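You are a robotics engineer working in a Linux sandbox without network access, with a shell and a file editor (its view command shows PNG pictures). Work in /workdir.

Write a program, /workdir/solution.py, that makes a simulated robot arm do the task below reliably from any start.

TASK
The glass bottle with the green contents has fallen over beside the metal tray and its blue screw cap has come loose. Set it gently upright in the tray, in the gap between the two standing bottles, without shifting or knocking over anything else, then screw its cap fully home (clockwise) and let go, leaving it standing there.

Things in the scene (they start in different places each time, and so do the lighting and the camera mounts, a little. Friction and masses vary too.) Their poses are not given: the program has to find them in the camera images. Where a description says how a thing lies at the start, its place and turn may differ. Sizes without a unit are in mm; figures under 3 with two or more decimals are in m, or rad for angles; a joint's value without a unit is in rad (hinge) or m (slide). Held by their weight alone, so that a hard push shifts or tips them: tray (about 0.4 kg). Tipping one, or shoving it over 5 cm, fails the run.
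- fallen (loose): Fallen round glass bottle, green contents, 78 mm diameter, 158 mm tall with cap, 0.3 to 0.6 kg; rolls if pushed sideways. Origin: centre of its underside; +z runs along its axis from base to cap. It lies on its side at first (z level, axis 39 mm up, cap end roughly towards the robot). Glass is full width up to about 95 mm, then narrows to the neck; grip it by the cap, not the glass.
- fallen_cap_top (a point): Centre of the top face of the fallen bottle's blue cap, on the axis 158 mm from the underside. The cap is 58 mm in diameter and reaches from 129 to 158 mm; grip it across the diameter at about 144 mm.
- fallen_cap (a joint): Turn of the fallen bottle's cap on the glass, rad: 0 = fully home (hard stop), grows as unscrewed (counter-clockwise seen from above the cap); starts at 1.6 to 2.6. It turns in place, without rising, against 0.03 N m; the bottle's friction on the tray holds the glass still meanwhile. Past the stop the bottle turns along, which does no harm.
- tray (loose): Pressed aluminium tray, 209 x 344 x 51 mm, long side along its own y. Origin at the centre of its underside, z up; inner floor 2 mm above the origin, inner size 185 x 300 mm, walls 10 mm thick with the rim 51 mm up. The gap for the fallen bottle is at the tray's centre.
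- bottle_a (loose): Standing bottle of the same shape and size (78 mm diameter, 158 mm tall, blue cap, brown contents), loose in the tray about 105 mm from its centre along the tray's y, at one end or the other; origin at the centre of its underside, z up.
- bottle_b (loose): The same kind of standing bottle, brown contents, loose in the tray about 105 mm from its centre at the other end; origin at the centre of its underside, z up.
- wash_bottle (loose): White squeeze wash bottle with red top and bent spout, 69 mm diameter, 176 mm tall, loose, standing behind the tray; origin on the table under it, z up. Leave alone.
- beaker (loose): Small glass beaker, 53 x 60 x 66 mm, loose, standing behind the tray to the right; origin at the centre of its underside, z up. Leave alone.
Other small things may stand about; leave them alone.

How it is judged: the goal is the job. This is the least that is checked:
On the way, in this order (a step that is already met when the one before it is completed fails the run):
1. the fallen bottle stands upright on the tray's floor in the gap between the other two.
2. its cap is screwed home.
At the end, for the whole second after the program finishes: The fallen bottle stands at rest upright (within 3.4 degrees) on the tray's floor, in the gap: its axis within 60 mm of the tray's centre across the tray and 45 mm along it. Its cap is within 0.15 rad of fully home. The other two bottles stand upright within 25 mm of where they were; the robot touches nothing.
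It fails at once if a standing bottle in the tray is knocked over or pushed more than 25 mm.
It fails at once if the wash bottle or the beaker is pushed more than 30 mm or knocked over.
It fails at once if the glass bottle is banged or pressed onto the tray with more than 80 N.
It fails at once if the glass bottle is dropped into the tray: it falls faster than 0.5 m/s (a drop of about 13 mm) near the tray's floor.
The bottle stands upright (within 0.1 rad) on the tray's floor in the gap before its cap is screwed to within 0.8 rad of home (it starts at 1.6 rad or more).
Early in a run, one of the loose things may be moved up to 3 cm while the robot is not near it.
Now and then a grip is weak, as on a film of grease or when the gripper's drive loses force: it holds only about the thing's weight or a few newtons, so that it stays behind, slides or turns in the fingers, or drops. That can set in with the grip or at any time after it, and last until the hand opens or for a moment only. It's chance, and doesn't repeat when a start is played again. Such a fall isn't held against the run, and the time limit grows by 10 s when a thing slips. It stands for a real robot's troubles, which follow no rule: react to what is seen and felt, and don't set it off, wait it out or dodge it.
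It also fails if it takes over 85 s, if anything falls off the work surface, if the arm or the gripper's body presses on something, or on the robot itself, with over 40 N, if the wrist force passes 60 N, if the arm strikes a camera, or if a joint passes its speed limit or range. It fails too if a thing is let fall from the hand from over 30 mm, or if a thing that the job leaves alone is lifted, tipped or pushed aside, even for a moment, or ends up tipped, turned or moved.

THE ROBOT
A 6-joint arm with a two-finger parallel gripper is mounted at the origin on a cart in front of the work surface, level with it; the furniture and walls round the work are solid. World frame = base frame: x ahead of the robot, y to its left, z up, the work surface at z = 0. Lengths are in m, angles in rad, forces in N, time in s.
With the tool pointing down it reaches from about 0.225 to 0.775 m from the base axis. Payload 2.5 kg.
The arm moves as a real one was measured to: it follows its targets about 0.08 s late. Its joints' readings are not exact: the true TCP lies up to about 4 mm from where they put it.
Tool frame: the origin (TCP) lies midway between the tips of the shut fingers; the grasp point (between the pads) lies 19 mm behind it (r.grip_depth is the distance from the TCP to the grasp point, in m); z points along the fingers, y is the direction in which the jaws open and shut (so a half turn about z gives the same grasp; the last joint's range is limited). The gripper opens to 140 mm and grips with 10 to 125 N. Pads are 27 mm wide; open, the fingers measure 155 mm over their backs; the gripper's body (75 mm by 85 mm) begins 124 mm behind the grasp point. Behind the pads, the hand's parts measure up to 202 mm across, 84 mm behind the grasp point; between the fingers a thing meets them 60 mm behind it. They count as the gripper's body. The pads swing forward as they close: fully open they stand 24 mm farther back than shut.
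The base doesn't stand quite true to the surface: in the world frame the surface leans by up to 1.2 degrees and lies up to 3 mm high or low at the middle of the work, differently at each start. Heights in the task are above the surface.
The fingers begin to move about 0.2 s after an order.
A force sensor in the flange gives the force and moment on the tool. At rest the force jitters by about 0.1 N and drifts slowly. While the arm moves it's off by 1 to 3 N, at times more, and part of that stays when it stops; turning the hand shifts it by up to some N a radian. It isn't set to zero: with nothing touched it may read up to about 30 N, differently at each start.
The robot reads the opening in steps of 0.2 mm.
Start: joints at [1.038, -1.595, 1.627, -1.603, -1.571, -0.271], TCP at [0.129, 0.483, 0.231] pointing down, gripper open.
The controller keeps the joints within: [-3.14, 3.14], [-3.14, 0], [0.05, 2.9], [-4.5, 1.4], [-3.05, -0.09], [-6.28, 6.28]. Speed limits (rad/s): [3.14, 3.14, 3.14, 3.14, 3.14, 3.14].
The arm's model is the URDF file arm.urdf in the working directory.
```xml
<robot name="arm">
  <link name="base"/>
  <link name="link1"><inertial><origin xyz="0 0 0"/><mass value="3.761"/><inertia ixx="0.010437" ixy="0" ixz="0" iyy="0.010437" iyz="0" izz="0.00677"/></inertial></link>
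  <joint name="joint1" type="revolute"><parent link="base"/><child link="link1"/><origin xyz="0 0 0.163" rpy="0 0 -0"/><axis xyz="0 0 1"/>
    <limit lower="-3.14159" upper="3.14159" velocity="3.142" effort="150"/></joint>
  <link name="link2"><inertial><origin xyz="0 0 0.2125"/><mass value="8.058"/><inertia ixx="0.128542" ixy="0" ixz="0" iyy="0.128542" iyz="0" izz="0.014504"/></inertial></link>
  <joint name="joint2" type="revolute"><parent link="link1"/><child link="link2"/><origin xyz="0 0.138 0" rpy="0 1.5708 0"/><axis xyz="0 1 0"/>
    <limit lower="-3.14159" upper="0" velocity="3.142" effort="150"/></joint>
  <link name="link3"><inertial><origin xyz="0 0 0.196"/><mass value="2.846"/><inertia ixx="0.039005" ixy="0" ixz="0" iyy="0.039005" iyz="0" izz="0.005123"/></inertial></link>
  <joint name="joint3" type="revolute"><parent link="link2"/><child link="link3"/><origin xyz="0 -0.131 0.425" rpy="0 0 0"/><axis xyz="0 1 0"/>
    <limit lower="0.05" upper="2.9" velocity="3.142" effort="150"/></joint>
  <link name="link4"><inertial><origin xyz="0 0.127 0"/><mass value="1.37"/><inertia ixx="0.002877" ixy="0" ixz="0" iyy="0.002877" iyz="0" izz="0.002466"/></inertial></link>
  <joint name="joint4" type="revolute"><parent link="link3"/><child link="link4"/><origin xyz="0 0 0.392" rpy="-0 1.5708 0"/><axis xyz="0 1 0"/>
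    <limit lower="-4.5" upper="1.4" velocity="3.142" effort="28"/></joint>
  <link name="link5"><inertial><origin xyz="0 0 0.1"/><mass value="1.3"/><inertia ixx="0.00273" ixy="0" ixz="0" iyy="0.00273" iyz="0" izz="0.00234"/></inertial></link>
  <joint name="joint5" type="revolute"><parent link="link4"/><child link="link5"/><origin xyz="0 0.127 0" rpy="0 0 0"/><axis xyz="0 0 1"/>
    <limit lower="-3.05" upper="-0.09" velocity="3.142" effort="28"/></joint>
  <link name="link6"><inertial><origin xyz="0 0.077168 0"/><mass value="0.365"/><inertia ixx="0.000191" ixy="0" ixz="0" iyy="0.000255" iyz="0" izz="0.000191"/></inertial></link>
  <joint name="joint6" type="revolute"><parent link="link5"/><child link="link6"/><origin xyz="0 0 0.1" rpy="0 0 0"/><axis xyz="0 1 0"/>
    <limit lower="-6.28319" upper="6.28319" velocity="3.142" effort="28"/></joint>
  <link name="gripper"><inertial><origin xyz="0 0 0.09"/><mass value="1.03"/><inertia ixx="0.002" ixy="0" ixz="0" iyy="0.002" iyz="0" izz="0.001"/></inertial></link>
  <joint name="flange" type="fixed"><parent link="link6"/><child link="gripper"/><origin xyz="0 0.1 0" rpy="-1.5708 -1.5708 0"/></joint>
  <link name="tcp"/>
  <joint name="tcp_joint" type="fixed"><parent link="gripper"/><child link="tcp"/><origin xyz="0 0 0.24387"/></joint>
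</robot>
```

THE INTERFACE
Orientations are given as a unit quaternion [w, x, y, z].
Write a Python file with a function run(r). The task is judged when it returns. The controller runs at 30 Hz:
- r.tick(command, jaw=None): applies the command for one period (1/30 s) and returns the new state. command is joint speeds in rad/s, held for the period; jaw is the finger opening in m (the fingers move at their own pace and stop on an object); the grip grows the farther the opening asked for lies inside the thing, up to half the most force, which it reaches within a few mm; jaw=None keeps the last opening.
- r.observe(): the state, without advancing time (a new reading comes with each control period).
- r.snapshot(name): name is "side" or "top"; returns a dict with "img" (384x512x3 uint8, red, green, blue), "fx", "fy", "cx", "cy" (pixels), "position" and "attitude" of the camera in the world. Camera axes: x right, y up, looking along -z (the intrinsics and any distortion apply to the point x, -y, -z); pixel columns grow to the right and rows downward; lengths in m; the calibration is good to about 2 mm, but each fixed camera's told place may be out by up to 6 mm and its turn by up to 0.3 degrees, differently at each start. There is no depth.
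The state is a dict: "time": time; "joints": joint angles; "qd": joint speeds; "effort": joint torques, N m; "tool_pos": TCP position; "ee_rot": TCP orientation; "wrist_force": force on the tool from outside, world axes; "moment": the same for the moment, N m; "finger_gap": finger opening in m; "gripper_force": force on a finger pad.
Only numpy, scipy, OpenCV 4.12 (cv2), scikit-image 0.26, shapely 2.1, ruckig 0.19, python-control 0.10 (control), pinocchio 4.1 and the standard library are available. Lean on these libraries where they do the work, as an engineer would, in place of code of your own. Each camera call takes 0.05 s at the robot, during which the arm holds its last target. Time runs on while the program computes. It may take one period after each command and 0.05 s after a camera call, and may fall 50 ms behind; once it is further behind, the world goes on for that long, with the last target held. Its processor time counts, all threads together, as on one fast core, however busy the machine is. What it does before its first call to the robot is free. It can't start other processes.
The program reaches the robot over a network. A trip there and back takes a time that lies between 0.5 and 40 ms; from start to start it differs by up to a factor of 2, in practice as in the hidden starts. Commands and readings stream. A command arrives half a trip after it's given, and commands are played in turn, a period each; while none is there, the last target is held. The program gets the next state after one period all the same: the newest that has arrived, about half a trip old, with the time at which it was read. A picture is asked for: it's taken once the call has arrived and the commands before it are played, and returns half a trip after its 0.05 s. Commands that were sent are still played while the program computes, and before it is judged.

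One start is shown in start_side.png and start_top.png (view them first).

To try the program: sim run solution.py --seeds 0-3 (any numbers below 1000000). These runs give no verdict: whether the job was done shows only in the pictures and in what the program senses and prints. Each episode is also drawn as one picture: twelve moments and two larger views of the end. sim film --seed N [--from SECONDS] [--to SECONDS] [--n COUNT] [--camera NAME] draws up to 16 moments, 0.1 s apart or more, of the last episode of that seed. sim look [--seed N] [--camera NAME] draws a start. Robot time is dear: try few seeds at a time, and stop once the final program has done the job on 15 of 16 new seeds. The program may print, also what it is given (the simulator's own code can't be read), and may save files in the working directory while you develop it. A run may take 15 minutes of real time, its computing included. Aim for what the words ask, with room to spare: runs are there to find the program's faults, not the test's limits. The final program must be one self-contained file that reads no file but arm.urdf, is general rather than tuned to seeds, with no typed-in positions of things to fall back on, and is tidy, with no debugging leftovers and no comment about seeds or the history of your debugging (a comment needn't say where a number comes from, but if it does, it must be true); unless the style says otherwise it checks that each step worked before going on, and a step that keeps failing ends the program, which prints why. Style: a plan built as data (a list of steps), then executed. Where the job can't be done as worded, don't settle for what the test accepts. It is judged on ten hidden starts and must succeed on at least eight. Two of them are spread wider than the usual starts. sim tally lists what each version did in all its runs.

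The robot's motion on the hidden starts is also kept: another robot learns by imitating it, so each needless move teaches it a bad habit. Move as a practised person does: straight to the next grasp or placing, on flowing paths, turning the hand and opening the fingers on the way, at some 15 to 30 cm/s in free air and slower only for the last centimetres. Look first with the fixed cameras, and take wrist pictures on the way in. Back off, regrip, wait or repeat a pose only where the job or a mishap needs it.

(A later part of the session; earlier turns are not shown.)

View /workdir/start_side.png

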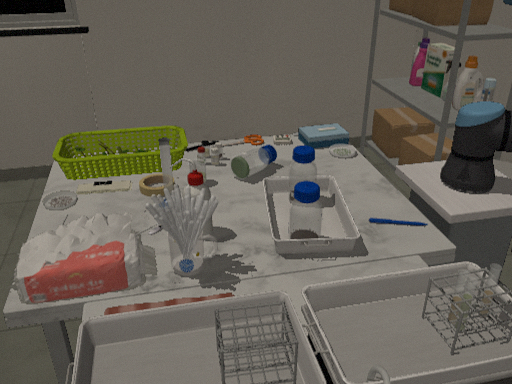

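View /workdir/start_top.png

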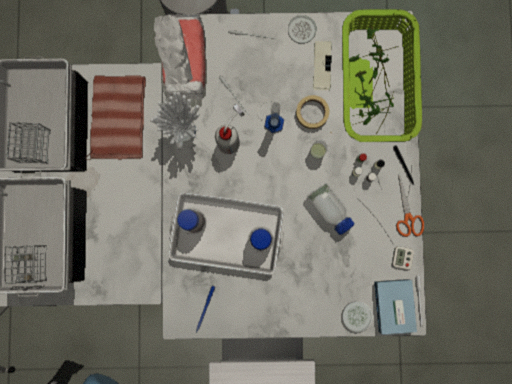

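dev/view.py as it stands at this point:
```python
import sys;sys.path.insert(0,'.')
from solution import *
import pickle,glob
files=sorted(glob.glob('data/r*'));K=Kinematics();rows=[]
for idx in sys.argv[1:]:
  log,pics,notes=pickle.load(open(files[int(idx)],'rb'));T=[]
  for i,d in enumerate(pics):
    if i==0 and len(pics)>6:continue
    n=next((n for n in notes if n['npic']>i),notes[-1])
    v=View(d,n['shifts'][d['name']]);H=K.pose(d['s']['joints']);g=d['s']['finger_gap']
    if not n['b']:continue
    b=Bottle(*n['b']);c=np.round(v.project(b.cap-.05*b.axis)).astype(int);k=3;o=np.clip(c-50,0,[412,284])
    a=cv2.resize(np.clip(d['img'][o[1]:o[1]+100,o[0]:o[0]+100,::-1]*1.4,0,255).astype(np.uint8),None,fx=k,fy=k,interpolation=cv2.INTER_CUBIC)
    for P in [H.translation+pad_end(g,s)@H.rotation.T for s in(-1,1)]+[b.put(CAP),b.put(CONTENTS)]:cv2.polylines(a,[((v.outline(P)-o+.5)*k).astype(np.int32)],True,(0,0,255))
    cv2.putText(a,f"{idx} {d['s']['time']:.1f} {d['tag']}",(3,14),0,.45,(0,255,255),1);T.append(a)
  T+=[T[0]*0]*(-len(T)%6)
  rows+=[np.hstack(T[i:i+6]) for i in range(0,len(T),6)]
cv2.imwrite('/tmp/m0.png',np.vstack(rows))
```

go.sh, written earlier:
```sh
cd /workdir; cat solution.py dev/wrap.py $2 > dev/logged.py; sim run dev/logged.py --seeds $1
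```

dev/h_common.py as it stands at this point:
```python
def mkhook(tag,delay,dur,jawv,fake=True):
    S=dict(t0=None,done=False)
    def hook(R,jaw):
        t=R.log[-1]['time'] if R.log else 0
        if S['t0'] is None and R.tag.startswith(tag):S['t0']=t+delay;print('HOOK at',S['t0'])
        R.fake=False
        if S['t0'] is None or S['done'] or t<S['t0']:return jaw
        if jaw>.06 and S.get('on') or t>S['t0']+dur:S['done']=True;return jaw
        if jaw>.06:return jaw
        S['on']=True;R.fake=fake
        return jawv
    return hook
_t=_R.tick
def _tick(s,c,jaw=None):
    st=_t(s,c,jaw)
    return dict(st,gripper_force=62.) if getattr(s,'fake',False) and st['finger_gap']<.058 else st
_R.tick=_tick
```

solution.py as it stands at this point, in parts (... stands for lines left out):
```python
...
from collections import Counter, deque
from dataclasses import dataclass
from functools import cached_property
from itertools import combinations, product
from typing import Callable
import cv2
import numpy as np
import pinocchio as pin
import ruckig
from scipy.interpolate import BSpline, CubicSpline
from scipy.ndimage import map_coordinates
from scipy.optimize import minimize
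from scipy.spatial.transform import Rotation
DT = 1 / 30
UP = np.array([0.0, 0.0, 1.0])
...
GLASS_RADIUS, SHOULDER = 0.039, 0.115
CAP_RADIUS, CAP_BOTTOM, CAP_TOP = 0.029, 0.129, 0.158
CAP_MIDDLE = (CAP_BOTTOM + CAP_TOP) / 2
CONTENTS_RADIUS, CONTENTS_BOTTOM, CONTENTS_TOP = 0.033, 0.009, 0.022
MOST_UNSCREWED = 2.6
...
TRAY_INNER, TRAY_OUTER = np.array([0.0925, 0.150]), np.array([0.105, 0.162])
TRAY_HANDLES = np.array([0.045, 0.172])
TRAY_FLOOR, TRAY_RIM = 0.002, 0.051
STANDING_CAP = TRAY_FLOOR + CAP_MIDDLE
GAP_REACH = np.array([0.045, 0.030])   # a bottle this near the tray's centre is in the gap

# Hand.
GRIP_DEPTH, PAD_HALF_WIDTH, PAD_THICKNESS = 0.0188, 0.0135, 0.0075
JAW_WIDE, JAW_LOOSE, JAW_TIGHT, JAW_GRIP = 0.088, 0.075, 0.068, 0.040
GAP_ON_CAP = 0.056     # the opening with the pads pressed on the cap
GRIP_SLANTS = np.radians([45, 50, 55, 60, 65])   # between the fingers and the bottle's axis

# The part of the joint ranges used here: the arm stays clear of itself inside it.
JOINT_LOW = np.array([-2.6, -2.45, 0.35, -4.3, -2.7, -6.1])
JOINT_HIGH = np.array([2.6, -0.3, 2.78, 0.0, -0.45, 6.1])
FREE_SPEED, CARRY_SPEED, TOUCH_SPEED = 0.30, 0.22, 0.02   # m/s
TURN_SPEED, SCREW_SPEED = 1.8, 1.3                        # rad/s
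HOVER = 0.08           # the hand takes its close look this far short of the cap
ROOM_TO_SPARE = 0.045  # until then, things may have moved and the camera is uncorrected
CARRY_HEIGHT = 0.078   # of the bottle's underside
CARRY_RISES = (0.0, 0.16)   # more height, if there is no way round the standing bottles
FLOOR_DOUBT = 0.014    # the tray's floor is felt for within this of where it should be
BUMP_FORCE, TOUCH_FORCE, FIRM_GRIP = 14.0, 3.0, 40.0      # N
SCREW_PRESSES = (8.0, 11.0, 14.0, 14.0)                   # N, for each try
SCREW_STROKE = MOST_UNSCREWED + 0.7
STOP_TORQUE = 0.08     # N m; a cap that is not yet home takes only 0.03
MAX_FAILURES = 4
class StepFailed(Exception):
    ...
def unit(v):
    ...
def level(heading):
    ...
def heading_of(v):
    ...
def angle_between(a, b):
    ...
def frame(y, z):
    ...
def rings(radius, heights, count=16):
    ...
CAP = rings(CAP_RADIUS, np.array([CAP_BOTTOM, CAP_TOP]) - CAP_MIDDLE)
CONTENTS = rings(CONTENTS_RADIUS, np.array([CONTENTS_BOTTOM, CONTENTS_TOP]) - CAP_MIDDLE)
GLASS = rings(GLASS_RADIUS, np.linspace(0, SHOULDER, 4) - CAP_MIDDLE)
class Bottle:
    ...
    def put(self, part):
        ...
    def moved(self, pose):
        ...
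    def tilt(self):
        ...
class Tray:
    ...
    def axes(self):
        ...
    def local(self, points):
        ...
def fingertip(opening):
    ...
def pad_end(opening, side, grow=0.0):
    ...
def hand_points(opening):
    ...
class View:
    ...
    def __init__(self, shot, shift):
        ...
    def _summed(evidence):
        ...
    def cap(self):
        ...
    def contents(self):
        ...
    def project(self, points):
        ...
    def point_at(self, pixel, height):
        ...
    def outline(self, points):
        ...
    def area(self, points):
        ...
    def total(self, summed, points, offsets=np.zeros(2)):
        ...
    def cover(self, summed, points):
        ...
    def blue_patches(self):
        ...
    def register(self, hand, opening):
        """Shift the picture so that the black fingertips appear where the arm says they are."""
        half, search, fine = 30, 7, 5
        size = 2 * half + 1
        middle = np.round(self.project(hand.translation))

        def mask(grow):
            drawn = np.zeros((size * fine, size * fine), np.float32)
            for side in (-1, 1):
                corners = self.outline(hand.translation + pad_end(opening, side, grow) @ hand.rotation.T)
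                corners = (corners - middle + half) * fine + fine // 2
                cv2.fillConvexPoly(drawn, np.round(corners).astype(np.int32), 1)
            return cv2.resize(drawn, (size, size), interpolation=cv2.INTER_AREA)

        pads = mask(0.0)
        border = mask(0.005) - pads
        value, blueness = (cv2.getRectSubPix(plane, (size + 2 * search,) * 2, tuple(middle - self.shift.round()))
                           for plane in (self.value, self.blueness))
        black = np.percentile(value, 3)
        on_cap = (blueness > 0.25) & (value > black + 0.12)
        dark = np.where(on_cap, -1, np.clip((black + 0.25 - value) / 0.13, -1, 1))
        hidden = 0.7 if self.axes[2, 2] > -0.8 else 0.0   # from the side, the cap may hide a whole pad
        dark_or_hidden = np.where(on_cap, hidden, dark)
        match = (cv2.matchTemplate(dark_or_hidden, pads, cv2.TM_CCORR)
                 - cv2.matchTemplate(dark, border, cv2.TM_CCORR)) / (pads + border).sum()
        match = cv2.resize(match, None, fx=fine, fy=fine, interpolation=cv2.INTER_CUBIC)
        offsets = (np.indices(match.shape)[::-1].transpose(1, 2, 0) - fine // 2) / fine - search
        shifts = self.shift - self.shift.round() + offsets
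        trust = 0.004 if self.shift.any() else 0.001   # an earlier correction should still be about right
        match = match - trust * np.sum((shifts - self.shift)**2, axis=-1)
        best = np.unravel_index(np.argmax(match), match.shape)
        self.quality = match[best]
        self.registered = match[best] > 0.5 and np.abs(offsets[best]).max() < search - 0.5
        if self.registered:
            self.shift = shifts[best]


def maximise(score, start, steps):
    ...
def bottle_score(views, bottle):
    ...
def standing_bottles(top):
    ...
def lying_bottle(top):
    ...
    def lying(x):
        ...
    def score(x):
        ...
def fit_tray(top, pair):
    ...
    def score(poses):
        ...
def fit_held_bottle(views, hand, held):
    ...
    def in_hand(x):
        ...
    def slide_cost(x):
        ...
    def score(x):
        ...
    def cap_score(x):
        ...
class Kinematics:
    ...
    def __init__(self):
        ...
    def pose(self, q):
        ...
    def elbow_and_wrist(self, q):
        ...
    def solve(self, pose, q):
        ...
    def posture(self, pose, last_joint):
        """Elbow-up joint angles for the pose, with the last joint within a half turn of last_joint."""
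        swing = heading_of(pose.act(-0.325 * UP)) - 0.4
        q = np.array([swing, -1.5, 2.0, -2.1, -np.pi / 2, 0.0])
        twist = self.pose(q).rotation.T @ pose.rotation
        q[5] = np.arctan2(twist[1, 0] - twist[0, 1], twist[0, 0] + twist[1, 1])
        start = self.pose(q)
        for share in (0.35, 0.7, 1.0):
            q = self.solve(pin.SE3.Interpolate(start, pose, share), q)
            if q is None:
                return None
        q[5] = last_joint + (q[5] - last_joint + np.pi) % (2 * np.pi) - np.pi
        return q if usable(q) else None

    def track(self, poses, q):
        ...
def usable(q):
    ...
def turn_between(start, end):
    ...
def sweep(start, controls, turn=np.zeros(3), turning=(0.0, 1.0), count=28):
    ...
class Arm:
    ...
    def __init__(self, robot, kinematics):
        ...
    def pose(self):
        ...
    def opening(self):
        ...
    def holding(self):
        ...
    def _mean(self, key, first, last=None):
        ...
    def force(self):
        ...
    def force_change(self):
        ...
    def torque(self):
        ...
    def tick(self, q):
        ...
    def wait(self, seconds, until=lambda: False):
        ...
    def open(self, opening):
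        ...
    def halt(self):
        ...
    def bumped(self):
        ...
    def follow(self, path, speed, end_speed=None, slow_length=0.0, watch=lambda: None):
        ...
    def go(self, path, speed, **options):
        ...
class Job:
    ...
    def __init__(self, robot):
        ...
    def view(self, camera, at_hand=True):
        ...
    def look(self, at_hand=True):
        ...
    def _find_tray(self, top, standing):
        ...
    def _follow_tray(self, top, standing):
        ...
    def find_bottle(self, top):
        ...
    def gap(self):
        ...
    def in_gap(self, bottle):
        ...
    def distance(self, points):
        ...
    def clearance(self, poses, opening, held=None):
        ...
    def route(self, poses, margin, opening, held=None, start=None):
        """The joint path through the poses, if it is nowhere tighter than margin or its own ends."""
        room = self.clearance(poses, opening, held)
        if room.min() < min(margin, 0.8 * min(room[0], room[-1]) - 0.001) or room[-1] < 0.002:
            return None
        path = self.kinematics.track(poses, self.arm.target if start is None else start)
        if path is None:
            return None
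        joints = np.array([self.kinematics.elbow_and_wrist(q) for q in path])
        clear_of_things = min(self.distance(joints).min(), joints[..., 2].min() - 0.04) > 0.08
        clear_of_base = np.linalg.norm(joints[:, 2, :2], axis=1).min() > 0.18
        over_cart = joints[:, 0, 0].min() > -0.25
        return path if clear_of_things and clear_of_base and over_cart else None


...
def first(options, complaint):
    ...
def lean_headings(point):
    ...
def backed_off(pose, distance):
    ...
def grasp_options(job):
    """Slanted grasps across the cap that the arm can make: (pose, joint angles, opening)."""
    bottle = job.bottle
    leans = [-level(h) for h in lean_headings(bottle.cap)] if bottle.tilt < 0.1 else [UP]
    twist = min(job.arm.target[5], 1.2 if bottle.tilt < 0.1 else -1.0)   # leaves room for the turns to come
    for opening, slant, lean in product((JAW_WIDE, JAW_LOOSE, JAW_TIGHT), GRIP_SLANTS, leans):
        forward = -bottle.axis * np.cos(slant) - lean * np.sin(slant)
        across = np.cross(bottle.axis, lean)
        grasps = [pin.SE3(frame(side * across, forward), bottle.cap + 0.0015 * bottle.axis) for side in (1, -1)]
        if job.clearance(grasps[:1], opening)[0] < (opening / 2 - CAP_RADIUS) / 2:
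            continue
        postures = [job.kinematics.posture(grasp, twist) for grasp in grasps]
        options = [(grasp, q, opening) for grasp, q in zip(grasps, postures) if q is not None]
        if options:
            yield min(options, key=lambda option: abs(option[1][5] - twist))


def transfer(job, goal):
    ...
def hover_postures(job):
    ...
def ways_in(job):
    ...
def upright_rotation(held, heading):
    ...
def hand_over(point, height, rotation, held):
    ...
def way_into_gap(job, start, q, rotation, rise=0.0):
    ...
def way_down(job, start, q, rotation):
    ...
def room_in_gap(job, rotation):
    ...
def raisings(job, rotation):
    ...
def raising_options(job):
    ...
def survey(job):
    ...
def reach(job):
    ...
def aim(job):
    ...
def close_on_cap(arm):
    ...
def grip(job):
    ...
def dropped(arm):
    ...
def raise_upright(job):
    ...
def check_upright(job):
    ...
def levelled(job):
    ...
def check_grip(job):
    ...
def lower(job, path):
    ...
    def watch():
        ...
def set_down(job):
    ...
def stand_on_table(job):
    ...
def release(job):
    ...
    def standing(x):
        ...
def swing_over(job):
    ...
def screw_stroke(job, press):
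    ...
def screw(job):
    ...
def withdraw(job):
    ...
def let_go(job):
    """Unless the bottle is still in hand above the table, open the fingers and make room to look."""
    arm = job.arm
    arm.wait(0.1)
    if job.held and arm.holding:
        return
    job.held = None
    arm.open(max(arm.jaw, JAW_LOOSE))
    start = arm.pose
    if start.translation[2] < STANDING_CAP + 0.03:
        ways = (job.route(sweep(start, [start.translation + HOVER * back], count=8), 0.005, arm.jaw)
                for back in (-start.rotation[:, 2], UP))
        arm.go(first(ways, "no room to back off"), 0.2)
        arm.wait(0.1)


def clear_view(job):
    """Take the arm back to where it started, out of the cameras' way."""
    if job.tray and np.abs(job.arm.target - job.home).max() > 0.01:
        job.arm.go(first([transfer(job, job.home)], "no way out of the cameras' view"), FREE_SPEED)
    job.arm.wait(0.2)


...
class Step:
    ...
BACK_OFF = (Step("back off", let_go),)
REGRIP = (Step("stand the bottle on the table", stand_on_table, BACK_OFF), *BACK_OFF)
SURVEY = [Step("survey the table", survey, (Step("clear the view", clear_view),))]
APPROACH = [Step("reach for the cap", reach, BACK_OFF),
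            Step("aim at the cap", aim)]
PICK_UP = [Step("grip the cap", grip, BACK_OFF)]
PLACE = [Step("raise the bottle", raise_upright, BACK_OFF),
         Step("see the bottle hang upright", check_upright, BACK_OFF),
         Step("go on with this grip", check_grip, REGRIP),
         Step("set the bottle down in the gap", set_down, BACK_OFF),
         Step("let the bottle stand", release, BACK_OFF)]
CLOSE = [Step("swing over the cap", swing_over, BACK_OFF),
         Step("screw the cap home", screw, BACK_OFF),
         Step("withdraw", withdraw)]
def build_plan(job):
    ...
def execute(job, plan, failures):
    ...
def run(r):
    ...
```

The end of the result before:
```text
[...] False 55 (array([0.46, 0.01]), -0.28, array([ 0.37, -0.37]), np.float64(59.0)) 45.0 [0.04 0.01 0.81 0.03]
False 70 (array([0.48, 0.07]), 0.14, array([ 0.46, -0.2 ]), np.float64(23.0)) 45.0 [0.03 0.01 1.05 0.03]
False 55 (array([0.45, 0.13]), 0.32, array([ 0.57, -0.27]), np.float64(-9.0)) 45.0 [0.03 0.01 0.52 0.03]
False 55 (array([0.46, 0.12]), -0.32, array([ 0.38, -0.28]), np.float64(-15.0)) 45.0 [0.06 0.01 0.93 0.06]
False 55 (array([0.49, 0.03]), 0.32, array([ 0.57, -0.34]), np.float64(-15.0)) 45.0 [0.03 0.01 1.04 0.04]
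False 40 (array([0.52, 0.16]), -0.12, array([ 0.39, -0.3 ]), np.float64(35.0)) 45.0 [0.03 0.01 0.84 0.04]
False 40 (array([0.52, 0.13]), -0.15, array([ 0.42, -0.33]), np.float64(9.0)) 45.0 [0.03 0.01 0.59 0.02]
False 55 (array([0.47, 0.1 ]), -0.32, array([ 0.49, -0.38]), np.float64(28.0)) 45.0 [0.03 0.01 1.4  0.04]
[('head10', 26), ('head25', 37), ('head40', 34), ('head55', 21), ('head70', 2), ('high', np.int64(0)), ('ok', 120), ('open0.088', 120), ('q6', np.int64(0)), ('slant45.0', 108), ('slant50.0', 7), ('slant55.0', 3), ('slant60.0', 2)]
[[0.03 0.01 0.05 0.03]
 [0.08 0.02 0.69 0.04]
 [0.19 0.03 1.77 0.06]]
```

```bash
cd /workdir; python - <<'E'
s=open('solution.py').read()
def rep(a,b):
    global s
    assert a in s,a
    s=s.replace(a,b)
rep("        room = self.clearance(poses, opening, held)\n",'''        if min(np.hypot(*pose.act(WRIST)[:2]) for pose in poses) < 0.18:   # too near the base axis
            return None
        room = self.clearance(poses, opening, held)
''')
rep("        clear_of_base = np.linalg.norm(joints[:, 2, :2], axis=1).min() > 0.18\n","")
rep("clear_of_things and clear_of_base and over_cart","clear_of_things and elbow_forward")
rep("over_cart =","elbow_forward =")
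rep("pose.act(-0.325 * UP)","pose.act(WRIST)")
rep("JAW_WIDE, JAW_LOOSE, JAW_TIGHT, JAW_GRIP =","WRIST = np.array([0.0, 0.0, -0.325])   # where the last two joints' axes meet, from the grasp point\nJAW_WIDE, JAW_LOOSE, JAW_TIGHT, JAW_GRIP =")
rep("match[best] > 0.5 and","match[best] > 0.46 and")
open('solution.py','w').write(s)
s=open('dev/h_common.py').read()
s=s.replace("        S['on']=True;","        if S.get('on') and R.log[-1]['gripper_force']<.05 and dur>5:S['done']=True;return jaw\n        S['on']=True;")
open('dev/h_common.py','w').write(s)
E
OMP_NUM_THREADS=1 python dev/mc.py 0 120 1.05 | tail -8
F='grep -v drawn\|peaks\|printed\|go.on\|DBG'
(cat dev/h_common.py; echo "HOOK=mkhook('raise',0.0,99,.0572)") > dev/h1.py;  bash dev/go.sh 7-8 dev/h1.py | $F
```

```text
False 40 (array([0.5 , 0.19]), -0.27, array([ 0.54, -0.33]), np.float64(10.0)) 45.0 [0.03 0.01 0.68 0.04]
False 55 (array([0.5 , 0.07]), 0.32, array([ 0.55, -0.25]), np.float64(46.0)) 45.0 [0.02 0.01 0.65 0.03]
False 40 (array([0.48, 0.17]), 0.21, array([ 0.43, -0.32]), np.float64(42.0)) 45.0 [0.04 0.01 0.52 0.03]
False 40 (array([0.52, 0.13]), -0.15, array([ 0.42, -0.33]), np.float64(9.0)) 45.0 [0.03 0.01 0.54 0.03]
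[('head10', 33), ('head25', 46), ('head40', 32), ('head55', 9), ('high', np.int64(0)), ('ok', 120), ('open0.088', 120), ('q6', np.int64(0)), ('slant45.0', 108), ('slant50.0', 7), ('slant55.0', 3), ('slant60.0', 2)]
[[0.03 0.01 0.04 0.03]
 [0.04 0.01 0.13 0.04]
 [0.04 0.02 0.68 0.06]]
seed 7: ran (29.08 s, 0.06 s of it while the program computed)
      0.0 survey the table   [ 0.4659 -0.3024  0.039 ] 90.0 None gap 139.9 [0. 0.] [0. 0.]
      4.1 reach for the cap  [ 0.4659 -0.3024  0.039 ] 90.0 None gap 88.0 [0. 0.] [0. 0.]
      4.1 aim at the cap     [ 0.4513 -0.3066  0.039 ] 90.0 None gap 88.0 [ 1.4 -0.2] [0. 0.]
      5.6 grip the cap       [ 0.4513 -0.3066  0.039 ] 90.0 [1.0607 0.     1.0607] gap 54.8 [ 1.4 -0.2] [0. 0.]
    HOOK at 5.6
      7.6 raise the bottle   [ 0.4544 -0.2672  0.2177] 5.7 [1.0607 0.     1.0607] gap 43.2 [ 1.4 -0.2] [0. 0.]
    7.6 s: could not raise the bottle: the bottle slipped out of the fingers
      8.1 survey the table   None None None gap 74.6 [ 1.4 -0.2] [0. 0.]
    8.1 s: could not survey the table: the bottle is not in sight
     12.0 survey the table   [ 0.4379 -0.3115  0.1455] 0.0 None gap 75.0 [ 1.4 -0.2] [0. 0.]
     15.9 reach for the cap  [ 0.4379 -0.3115  0.1455] 0.0 None gap 88.0 [ 1.4 -0.2] [0. 0.]
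     15.9 aim at the cap     [ 0.4389 -0.3121  0.1455] 0.0 None gap 88.0 [1.2 0.2] [0. 0.]
     17.5 grip the cap       [ 0.4389 -0.3121  0.1455] 0.0 [-1.0607  0.      1.0607] gap 54.8 [1.2 0.2] [0. 0.]
     18.6 raise the bottle   [ 0.445  -0.2624  0.2215] 0.0 [-1.0607  0.      1.0607] gap 54.6 [1.2 0.2] [0. 0.]
     18.6 see the bottle han [ 0.4444 -0.2626  0.2143] 0.0 [-6.6063  0.      5.7219] gap 54.6 [1.4 0. ] [-0.6  0.2]
     21.9 set the bottle dow [0.6453 0.0608 0.1486] 0.1 [-6.6063  0.      5.7219] gap 54.6 [1.4 0. ] [-0.6  0.2]
     22.3 let the bottle sta [0.6444 0.0579 0.1486] 0.0 None gap 75.0 [ 1.  -0.4] [-0.6  0.2]
     23.7 swing over the cap [0.6444 0.0579 0.1486] 0.0 None gap 75.0 [ 1.  -0.4] [-0.6  0.2]
     26.7 screw the cap home [0.6444 0.0579 0.1486] 0.0 None gap 75.0 [ 1.  -0.4] [-0.6  0.2]
     27.6 withdraw           [0.6444 0.0579 0.1486] 0.0 None gap 75.0 [ 1.  -0.4] [-1.2 -0.6]
    27.6 s: the bottle stands in the gap with its cap home
    data/r1799222620665438369.pkl
seed 8: ran (22.48 s)
      0.0 survey the table   [ 0.4963 -0.1078  0.039 ] 90.0 None gap 139.9 [0. 0.] [0. 0.]
      3.5 reach for the cap  [ 0.4963 -0.1078  0.039 ] 90.0 None gap 88.0 [0. 0.] [0. 0.]
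      3.5 aim at the cap     [ 0.4991 -0.1015  0.039 ] 90.0 None gap 88.0 [1.4 0.4] [0. 0.]
      5.0 grip the cap       [ 0.4991 -0.1015  0.039 ] 90.0 [ 1.0607 -0.      1.0607] gap 55.1 [1.4 0.4] [0. 0.]
    HOOK at 5.0
      7.0 raise the bottle   [ 0.484  -0.0538  0.2215] 0.0 [ 1.0607 -0.      1.0607] gap 57.3 [1.4 0.4] [0. 0.]
      7.0 see the bottle han [ 0.4896 -0.0447  0.2213] 11.3 [-6.2949  0.      8.7629] gap 57.3 [1. 0.] [ 0.  -3.2]
      7.4 set the bottle dow [ 0.4874 -0.0395  0.2214] 11.3 [-6.2949  0.      8.7629] gap 40.2 [1. 0.] [ 0.  -3.2]
    7.4 s: could not set the bottle down in the gap: the bottle slipped out of the fingers
      8.5 survey the table   [ 0.518  -0.0309  0.1455] 0.0 None gap 75.0 [1. 0.] [ 0.  -3.2]
      9.6 reach for the cap  [ 0.518  -0.0309  0.1455] 0.0 None gap 88.0 [1. 0.] [ 0.  -3.2]
      9.6 aim at the cap     [ 0.5187 -0.0292  0.1455] 0.0 None gap 88.0 [1.6 0.2] [ 0.  -3.2]
     11.1 grip the cap       [ 0.5187 -0.0292  0.1455] 0.0 [ 1.0607 -0.      1.0607] gap 54.9 [1.6 0.2] [ 0.  -3.2]
     12.4 raise the bottle   [ 0.5187 -0.0292  0.2215] 0.0 [ 1.0607 -0.      1.0607] gap 54.8 [1.6 0.2] [ 0.  -3.2]
     12.4 see the bottle han [ 0.5178 -0.0306  0.2162] 0.9 [5.9549 0.     3.6083] gap 54.8 [ 1.2 -0.2] [-0.2 -3.2]
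     15.4 set the bottle dow [0.5723 0.189  0.1429] 0.0 [5.9549 0.     3.6083] gap 54.9 [ 1.2 -0.2] [-0.2 -3.2]
     15.8 let the bottle sta [0.5719 0.1858 0.1429] 0.0 None gap 75.0 [ 1.  -0.6] [-0.2 -3.2]
     17.0 swing over the cap [0.5719 0.1858 0.1429] 0.0 None gap 75.0 [ 1.  -0.6] [-0.2 -3.2]
     20.1 screw the cap home [0.5719 0.1858 0.1429] 0.0 None gap 75.0 [ 1.  -0.6] [-0.2 -3.2]
     21.0 withdraw           [0.5719 0.1858 0.1429] 0.0 None gap 75.0 [ 1.  -0.6] [-0.8 -3.8]
    21.0 s: the bottle stands in the gap with its cap home
    data/r1799222629578446523.pkl
2 run
```

```bash
cd /workdir; python - <<'E'
s=open('solution.py').read()
def rep(a,b):
    global s
    assert a in s,a
    s=s.replace(a,b)
def between(a,b,new):
    global s
    i=s.index(a);j=s.index(b,i);s=s[:i]+new+s[j:]
between("    if start.translation[2] < STANDING_CAP + 0.03:","def clear_view",'''    ways = (job.route(sweep(start, [start.translation + HOVER * back], count=8), 0.005, arm.jaw)
            for back in (-start.rotation[:, 2], UP))
    arm.go(first(ways, "no room to back off"), 0.2)
    arm.wait(0.1)


''')
between("    leans = [-level(h)","    for opening, slant",'''    if bottle.tilt < 0.1:
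        leans, point, twist = [-level(h) for h in lean_headings(bottle.cap)], bottle.cap - 0.002 * UP, 1.2
    else:
        leans, point, twist = [UP], bottle.cap + 0.0015 * bottle.axis, -1.0
    twist = min(twist, job.arm.target[5])   # leaves the last joint room for the turns to come
''')
rep("forward), bottle.cap + 0.0015 * bottle.axis)","forward), point)")
open('solution.py','w').write(s)
E
F='grep -v drawn\|printed\|go.on\|reach.for\|aim.at'
t(){ (cat dev/h_common.py; echo "HOOK=mkhook($2)") > dev/h1.py; echo "== $2"; bash dev/go.sh $1 dev/h1.py | $F | cut -c1-130; }
t 12 "'raise',0.15,0.45,.0574"; t 13 "'raise',1.5,99,.0568,False"; t 14 "'set the',1.1,0.5,.0590"; t 15 "'screw',0.6,99,.0575"; t 16 "'raise',0.3,0.4,.0595"; python dev/view.py -5 -3 -1
```

View /tmp/m0.png

```text
== 'raise',0.15,0.45,.0574
seed 12: ran (26.66 s)
  peaks (forces smoothed over 0.04 s; joint_speed as a share of its limit): {'wrist_N': 13.22, 'joint_speed': 0.57}
      0.0 survey the table   [ 0.5391 -0.2207  0.039 ] 90.0 None gap 139.9 [0. 0.] [0. 0.]
      5.6 grip the cap       [ 0.5296 -0.212   0.039 ] 90.0 [1.0607 0.     1.0607] gap 55.2 [-0.4  1. ] [0. 0.]
    HOOK at 5.7167
      7.9 raise the bottle   [ 0.5087 -0.1666  0.2215] 0.0 [1.0607 0.     1.0607] gap 54.8 [-0.4  1. ] [0. 0.]
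      7.9 see the bottle han [ 0.5174 -0.1633  0.2243] 33.2 [-7.4674  0.      5.691 ] gap 54.8 [-0.6  0.6] [-1.4 -0.6]
    7.9 s: could not see the bottle hang upright: the bottle turned in the fingers
      9.0 raise the bottle   [ 0.5174 -0.1633  0.2215] 0.0 [-7.4674  0.      5.691 ] gap 54.8 [-0.6  0.6] [-1.4 -0.6]
      9.0 see the bottle han [ 0.517  -0.1636  0.2201] 1.6 [-6.7287  0.      7.0099] gap 54.8 [-0.6  0.6] [-1.4 -0.8]
     12.4 set the bottle dow [0.5328 0.0992 0.1434] 0.0 [-6.7287  0.      7.0099] gap 54.8 [-0.6  0.6] [-1.4 -0.8]
     12.8 let the bottle sta [0.5315 0.0999 0.1434] 0.0 None gap 75.0 [-0.6  0.6] [-1.4 -0.8]
    12.8 s: could not let the bottle stand: the bottle is not standing in the gap
     14.0 survey the table   None None None gap 75.0 [-0.6  0.6] [-1.4 -0.8]
    14.0 s: could not survey the table: the bottle is not in sight
     16.8 survey the table   [0.5308 0.0999 0.1455] 0.0 None gap 75.0 [-0.6  0.6] [-1.4 -0.8]
     20.9 swing over the cap [0.529  0.1004 0.1455] 0.0 None gap 75.0 [-0.4  0. ] [-1.4 -0.8]
    DBG turned 3.2222022234168026 sunk 0.0007463497118357771 drop 0.1894243704896345
     24.3 screw the cap home [0.529  0.1004 0.1455] 0.0 None gap 75.0 [-0.4  0. ] [-1.4 -0.8]
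     25.2 withdraw           [0.529  0.1004 0.1455] 0.0 None gap 75.0 [-0.4  0. ] [-1.6 -1.4]
    25.2 s: the bottle stands in the gap with its cap home
    data/r1799222740135182162.pkl
1 run
== 'raise',1.5,99,.0568,False
seed 13: ran (24.26 s)
  peaks (forces smoothed over 0.04 s; joint_speed as a share of its limit): {'wrist_N': 13.46, 'joint_speed': 0.56}
      0.0 survey the table   [ 0.4714 -0.1921  0.039 ] 90.0 None gap 139.9 [0. 0.] [0. 0.]
      5.2 grip the cap       [ 0.4631 -0.2164  0.039 ] 90.0 [1.0606 0.     1.0607] gap 55.2 [ 0.4 -0.6] [0. 0.]
    HOOK at 6.6667
      7.4 raise the bottle   [ 0.4579 -0.1667  0.2215] 0.0 [1.0606 0.     1.0607] gap 56.9 [ 0.4 -0.6] [0. 0.]
      7.4 see the bottle han [ 0.4583 -0.1665  0.2244] 0.8 [-1.3059  0.     -0.6572] gap 56.9 [ 0.2 -1. ] [ 0.6 -1.6]
     10.8 survey the table   [ 0.4588 -0.1676  0.1455] 0.0 None gap 75.0 [ 0.2 -1. ] [ 0.6 -1.6]
     13.3 grip the cap       [ 0.46   -0.1674  0.1455] 0.0 [-1.4142 -0.     -1.4142] gap 55.2 [ 0.2 -0.6] [ 0.6 -1.6]
     14.4 raise the bottle   [ 0.4544 -0.1177  0.2215] 0.0 [-1.4142 -0.     -1.4142] gap 55.1 [ 0.2 -0.6] [ 0.6 -1.6]
     14.4 see the bottle han [ 0.4514 -0.119   0.2178] 0.8 [ 3.5237  0.     -1.1308] gap 55.1 [-0.2 -2. ] [ 0.4 -1.8]
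     17.6 set the bottle dow [0.5787 0.1406 0.1444] 0.0 [ 3.5237  0.     -1.1308] gap 55.1 [-0.2 -2. ] [ 0.4 -1.8]
     18.0 let the bottle sta [0.5829 0.141  0.1444] 0.0 None gap 75.0 [ 0.2 -1.8] [ 0.4 -1.8]
     19.3 swing over the cap [0.5829 0.141  0.1444] 0.0 None gap 75.0 [ 0.2 -1.8] [ 0.4 -1.8]
    DBG turned 2.1388688900834665 sunk -0.0001957116060358748 drop 0.25486988308277797
     21.9 screw the cap home [0.5829 0.141  0.1444] 0.0 None gap 75.0 [ 0.2 -1.8] [ 0.4 -1.8]
     22.8 withdraw           [0.5829 0.141  0.1444] 0.0 None gap 75.0 [ 0.2 -1.8] [ 0.2 -2.4]
    22.8 s: the bottle stands in the gap with its cap home
    data/r1799222832481582012.pkl
1 run
== 'set the',1.1,0.5,.0590
seed 14: ran (15.69 s, 0.05 s of it while the program computed)
  peaks (forces smoothed over 0.04 s; joint_speed as a share of its limit): {'wrist_N': 4.92, 'joint_speed': 0.56}
      0.0 survey the table   [ 0.5443 -0.1373  0.039 ] 90.0 None gap 139.9 [0. 0.] [0. 0.]
      5.3 grip the cap       [ 0.5514 -0.1369  0.039 ] 90.0 [1.0607 0.     1.0607] gap 55.2 [-1.4  1.6] [0. 0.]
      7.5 raise the bottle   [ 0.5248 -0.0946  0.2215] 0.0 [1.0607 0.     1.0607] gap 55.1 [-1.4  1.6] [0. 0.]
      7.5 see the bottle han [ 0.5266 -0.0939  0.2268] 1.3 [-4.0289  0.     -1.3061] gap 55.1 [-1.2  1. ] [-2.6  0.2]
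    HOOK at 8.55
      9.4 set the bottle dow [0.5678 0.116  0.1691] 0.0 [-4.0289  0.     -1.3061] gap 40.6 [-1.2  1. ] [-2.6  0.2]
    9.4 s: could not set the bottle down in the gap: the bottle slipped out of the fingers
     10.8 survey the table   None None None gap 75.0 [-1.2  1. ] [-2.6  0.2]
    10.8 s: could not survey the table: the bottle is not in sight
     13.7 survey the table   None None None gap 75.0 [-1.2  1. ] [-2.6  0.2]
    13.7 s: could not survey the table: the bottle is not in sight
     14.0 survey the table   None None None gap 75.0 [-1.2  1. ] [-2.6  0.2]
    14.0 s: could not survey the table: the bottle is not in sight
     14.2 survey the table   None None None gap 75.0 [-1.2  1. ] [-2.6  0.2]
    14.2 s: could not survey the table: the bottle is not in sight
    giving up: could not survey the table in 4 tries
    data/r1799222900985334540.pkl
1 run
== 'screw',0.6,99,.0575
seed 15: ran (17.77 s, 0.1 s of it while the program computed)
  peaks (forces smoothed over 0.04 s; joint_speed as a share of its limit): {'wrist_N': 8.81, 'joint_speed': 0.54}
      0.0 survey the table   [ 0.4846 -0.1683  0.039 ] 90.0 None gap 139.9 [0. 0.] [0. 0.]
      5.4 grip the cap       [ 0.5072 -0.1555  0.039 ] 90.0 [1.0607 0.     1.0607] gap 54.6 [-0.4  1.2] [0. 0.]
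      7.4 raise the bottle   [ 0.496  -0.1068  0.2215] 0.0 [1.0607 0.     1.0607] gap 54.6 [-0.4  1.2] [0. 0.]
      7.4 see the bottle han [ 0.4993 -0.1029  0.2236] 0.7 [-3.9791  0.      3.1499] gap 54.6 [-1. -0.] [1.4 0.2]
     10.4 set the bottle dow [0.5953 0.0965 0.1416] 0.0 [-3.9791  0.      3.1499] gap 54.6 [-1. -0.] [1.4 0.2]
     10.8 let the bottle sta [0.5926 0.0942 0.1416] 0.0 None gap 75.0 [-0.6 -0.4] [1.4 0.2]
     11.9 swing over the cap [0.5926 0.0942 0.1416] 0.0 None gap 75.0 [-0.6 -0.4] [1.4 0.2]
    HOOK at 12.549999999999999
    DBG turned 3.3 sunk 0.0028107796044449036 drop 0.15994893390769896
     15.4 screw the cap home [0.5926 0.0942 0.1416] 0.0 None gap 75.0 [-0.6 -0.4] [1.4 0.2]
     16.3 withdraw           [0.5926 0.0942 0.1416] 0.0 None gap 75.0 [-0.6 -0.4] [ 1.  -0.4]
    16.3 s: the bottle stands in the gap with its cap home
    data/r1799222965405837589.pkl
1 run
== 'raise',0.3,0.4,.0595
seed 16: ran (24.22 s)
  peaks (forces smoothed over 0.04 s; joint_speed as a share of its limit): {'wrist_N': 17.3, 'joint_speed': 0.57}
      0.0 survey the table   [ 0.491  -0.3561  0.039 ] 90.0 None gap 139.9 [0. 0.] [0. 0.]
      6.1 grip the cap       [ 0.4982 -0.345   0.039 ] 90.0 [1.0607 0.     1.0607] gap 55.4 [3.4 2. ] [0. 0.]
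    HOOK at 6.4333
      7.1 raise the bottle   [ 0.4963 -0.3354  0.1517] 74.5 [1.0607 0.     1.0607] gap 45.4 [3.4 2. ] [0. 0.]
    7.1 s: could not raise the bottle: the bottle slipped out of the fingers
      8.9 survey the table   [ 0.486  -0.3763  0.039 ] 90.0 None gap 75.0 [3.4 2. ] [0. 0.]
     11.6 grip the cap       [ 0.4865 -0.3803  0.039 ] 90.0 [1.0607 0.     1.0607] gap 55.7 [3.4 2.4] [0. 0.]
     11.8 raise the bottle   [ 0.4865 -0.3803  0.0448] 90.0 [1.0607 0.     1.0607] gap 55.5 [3.4 2.4] [0. 0.]
    11.8 s: could not raise the bottle: the hand ran into something
     14.2 raise the bottle   [ 0.4805 -0.3306  0.2215] 0.0 [1.0607 0.     1.0607] gap 55.4 [3.4 2.4] [0. 0.]
     14.2 see the bottle han [ 0.4788 -0.3309  0.2268] 1.1 [-1.4785  0.     -3.9141] gap 55.4 [3.6 2.2] [-1.2 -0.4]
     17.4 set the bottle dow [ 0.6007 -0.0141  0.1489] 0.1 [-1.4785  0.     -3.9141] gap 55.4 [3.6 2.2] [-1.2 -0.4]
     17.8 let the bottle sta [ 0.6003 -0.0162  0.1489] 0.0 None gap 75.0 [3.2 1.6] [-1.2 -0.4]
     19.1 swing over the cap [ 0.6003 -0.0162  0.1489] 0.0 None gap 75.0 [3.2 1.6] [-1.2 -0.4]
    DBG turned 2.3122022234168003 sunk 0.0007393226089093349 drop 0.15636081655944742
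     21.8 screw the cap home [ 0.6003 -0.0162  0.1489] 0.0 None gap 75.0 [3.2 1.6] [-1.2 -0.4]
     22.8 withdraw           [ 0.6003 -0.0162  0.1489] 0.0 None gap 75.0 [3.2 1.6] [-2.  -1.2]
    22.8 s: the bottle stands in the gap with its cap home
    data/r1799223055364302643.pkl
1 run
```

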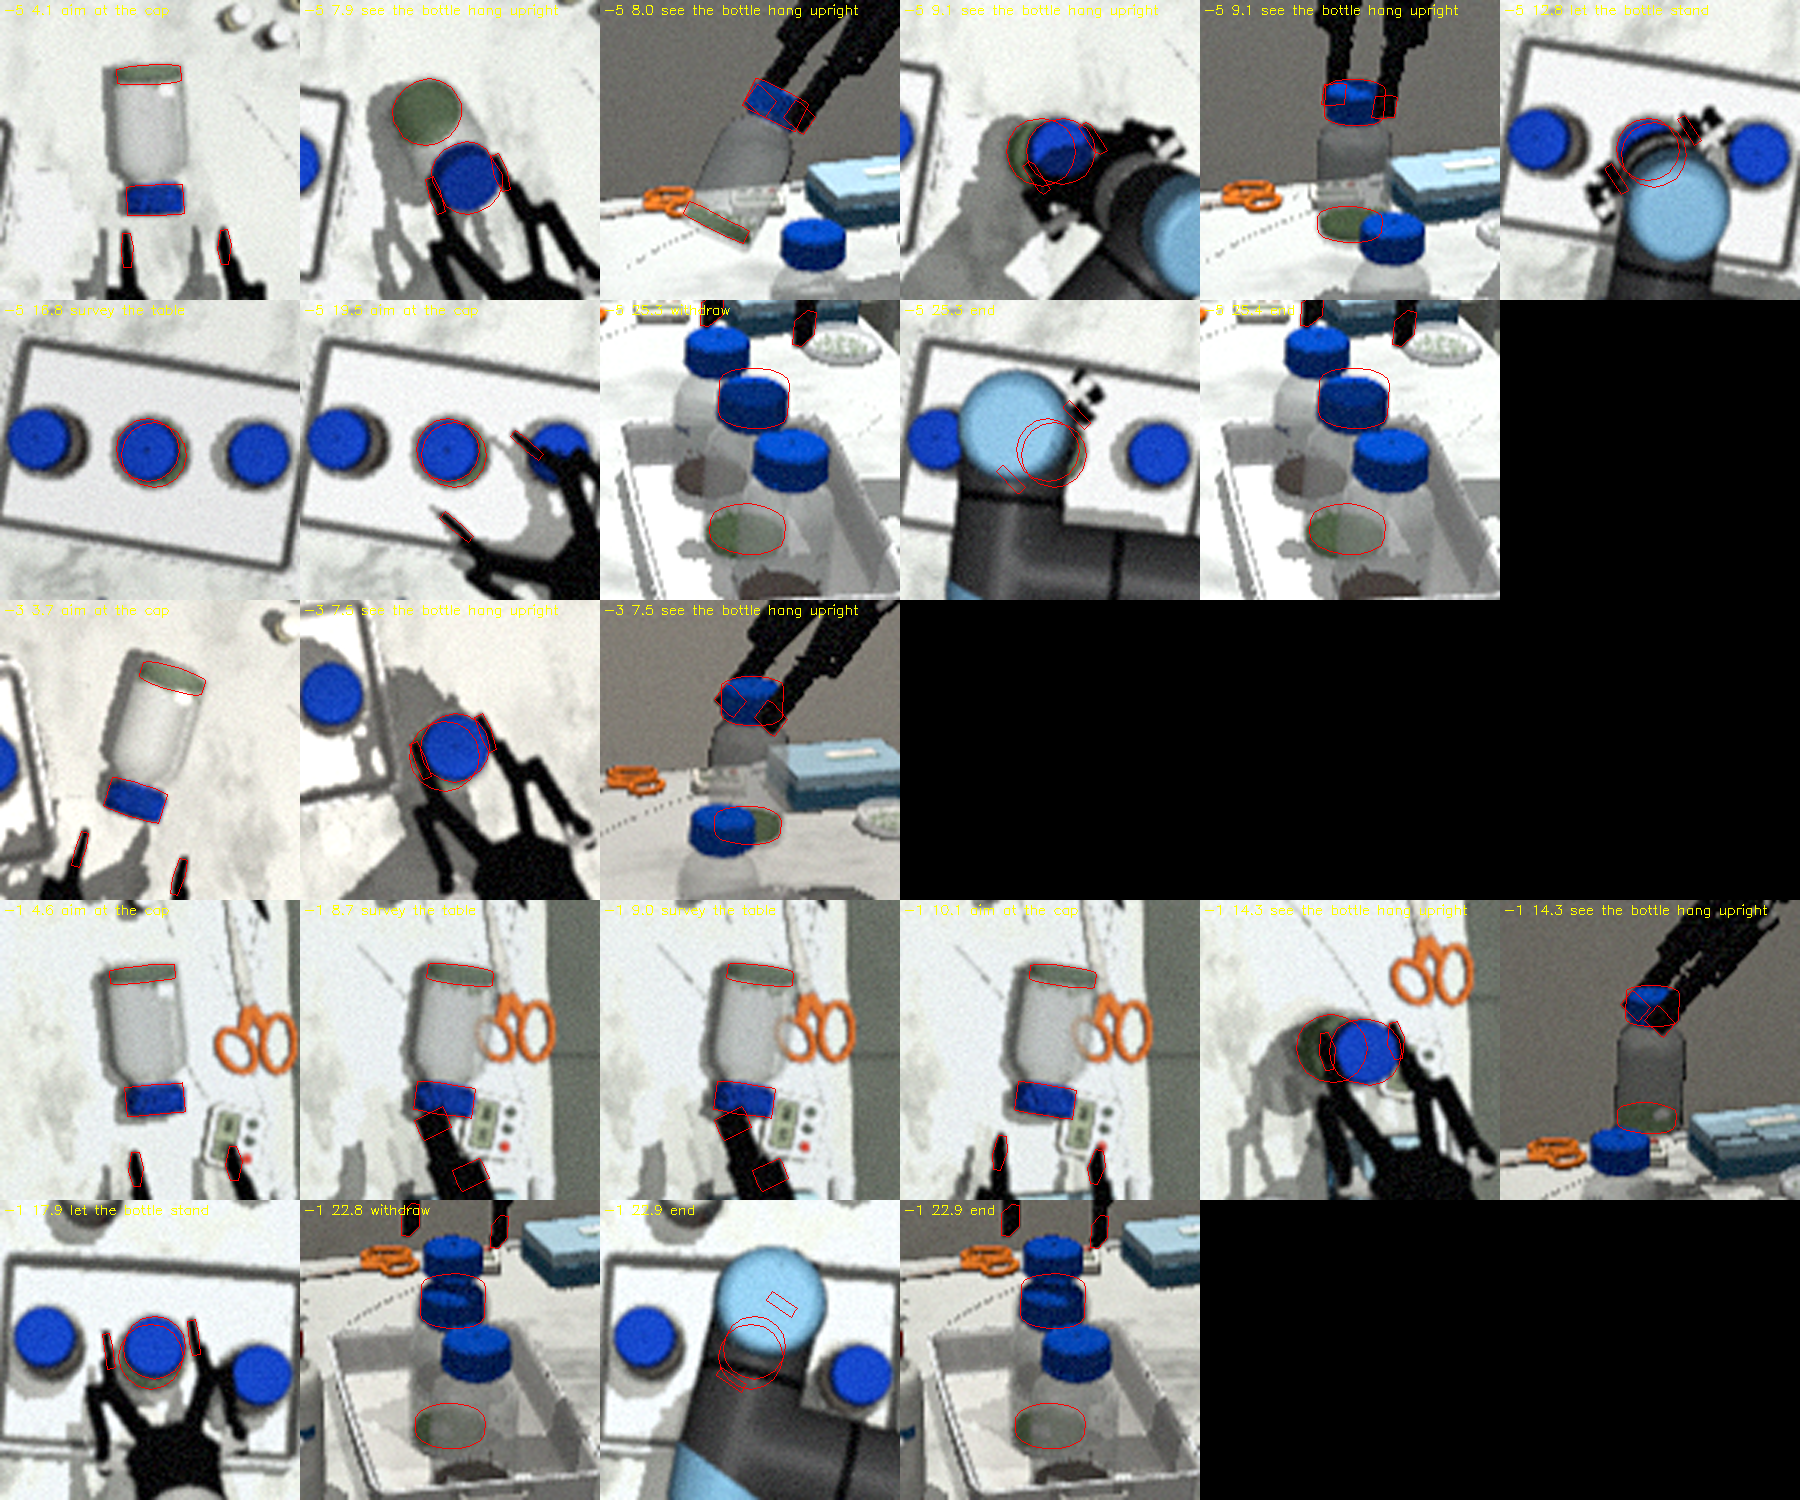

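View /workdir/pics/film_44_14.png

```bash
cd /workdir; ls pics | grep _14; sim tally | tail -8
```

```text
The path /workdir/pics/film_44_14.png does not exist. Please provide a valid path.
```

```text
film_43_14.png
look_14.png
version 9, dev/logged.py: 2 runs, on seeds 6-7; peak wrist force 12 N, highest fall 21 mm, largest shift of a thing to be left alone 0 mm
version 10, dev/logged.py: 2 runs, on seeds 7-8; peak wrist force 12 N, highest fall 31 mm, largest shift of a thing to be left alone 0 mm
version 11, dev/logged.py: 1 runs, on seeds 12; peak wrist force 13 N, highest fall 0 mm, largest shift of a thing to be left alone 0 mm
version 12, dev/logged.py: 1 runs, on seeds 13; peak wrist force 14 N, highest fall 0 mm, largest shift of a thing to be left alone 0 mm
version 13, dev/logged.py: 1 runs, on seeds 14; peak wrist force 5 N, highest fall 58 mm, largest shift of a thing to be left alone 2 mm
version 14, dev/logged.py: 1 runs, on seeds 15; peak wrist force 9 N, highest fall 0 mm, largest shift of a thing to be left alone 0 mm
version 15, dev/logged.py: 1 runs, on seeds 16; peak wrist force 17 N, highest fall 31 mm, largest shift of a thing to be left alone 0 mm
The program as it stands hasn't run.
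```

View /workdir/pics/film_43_14.png

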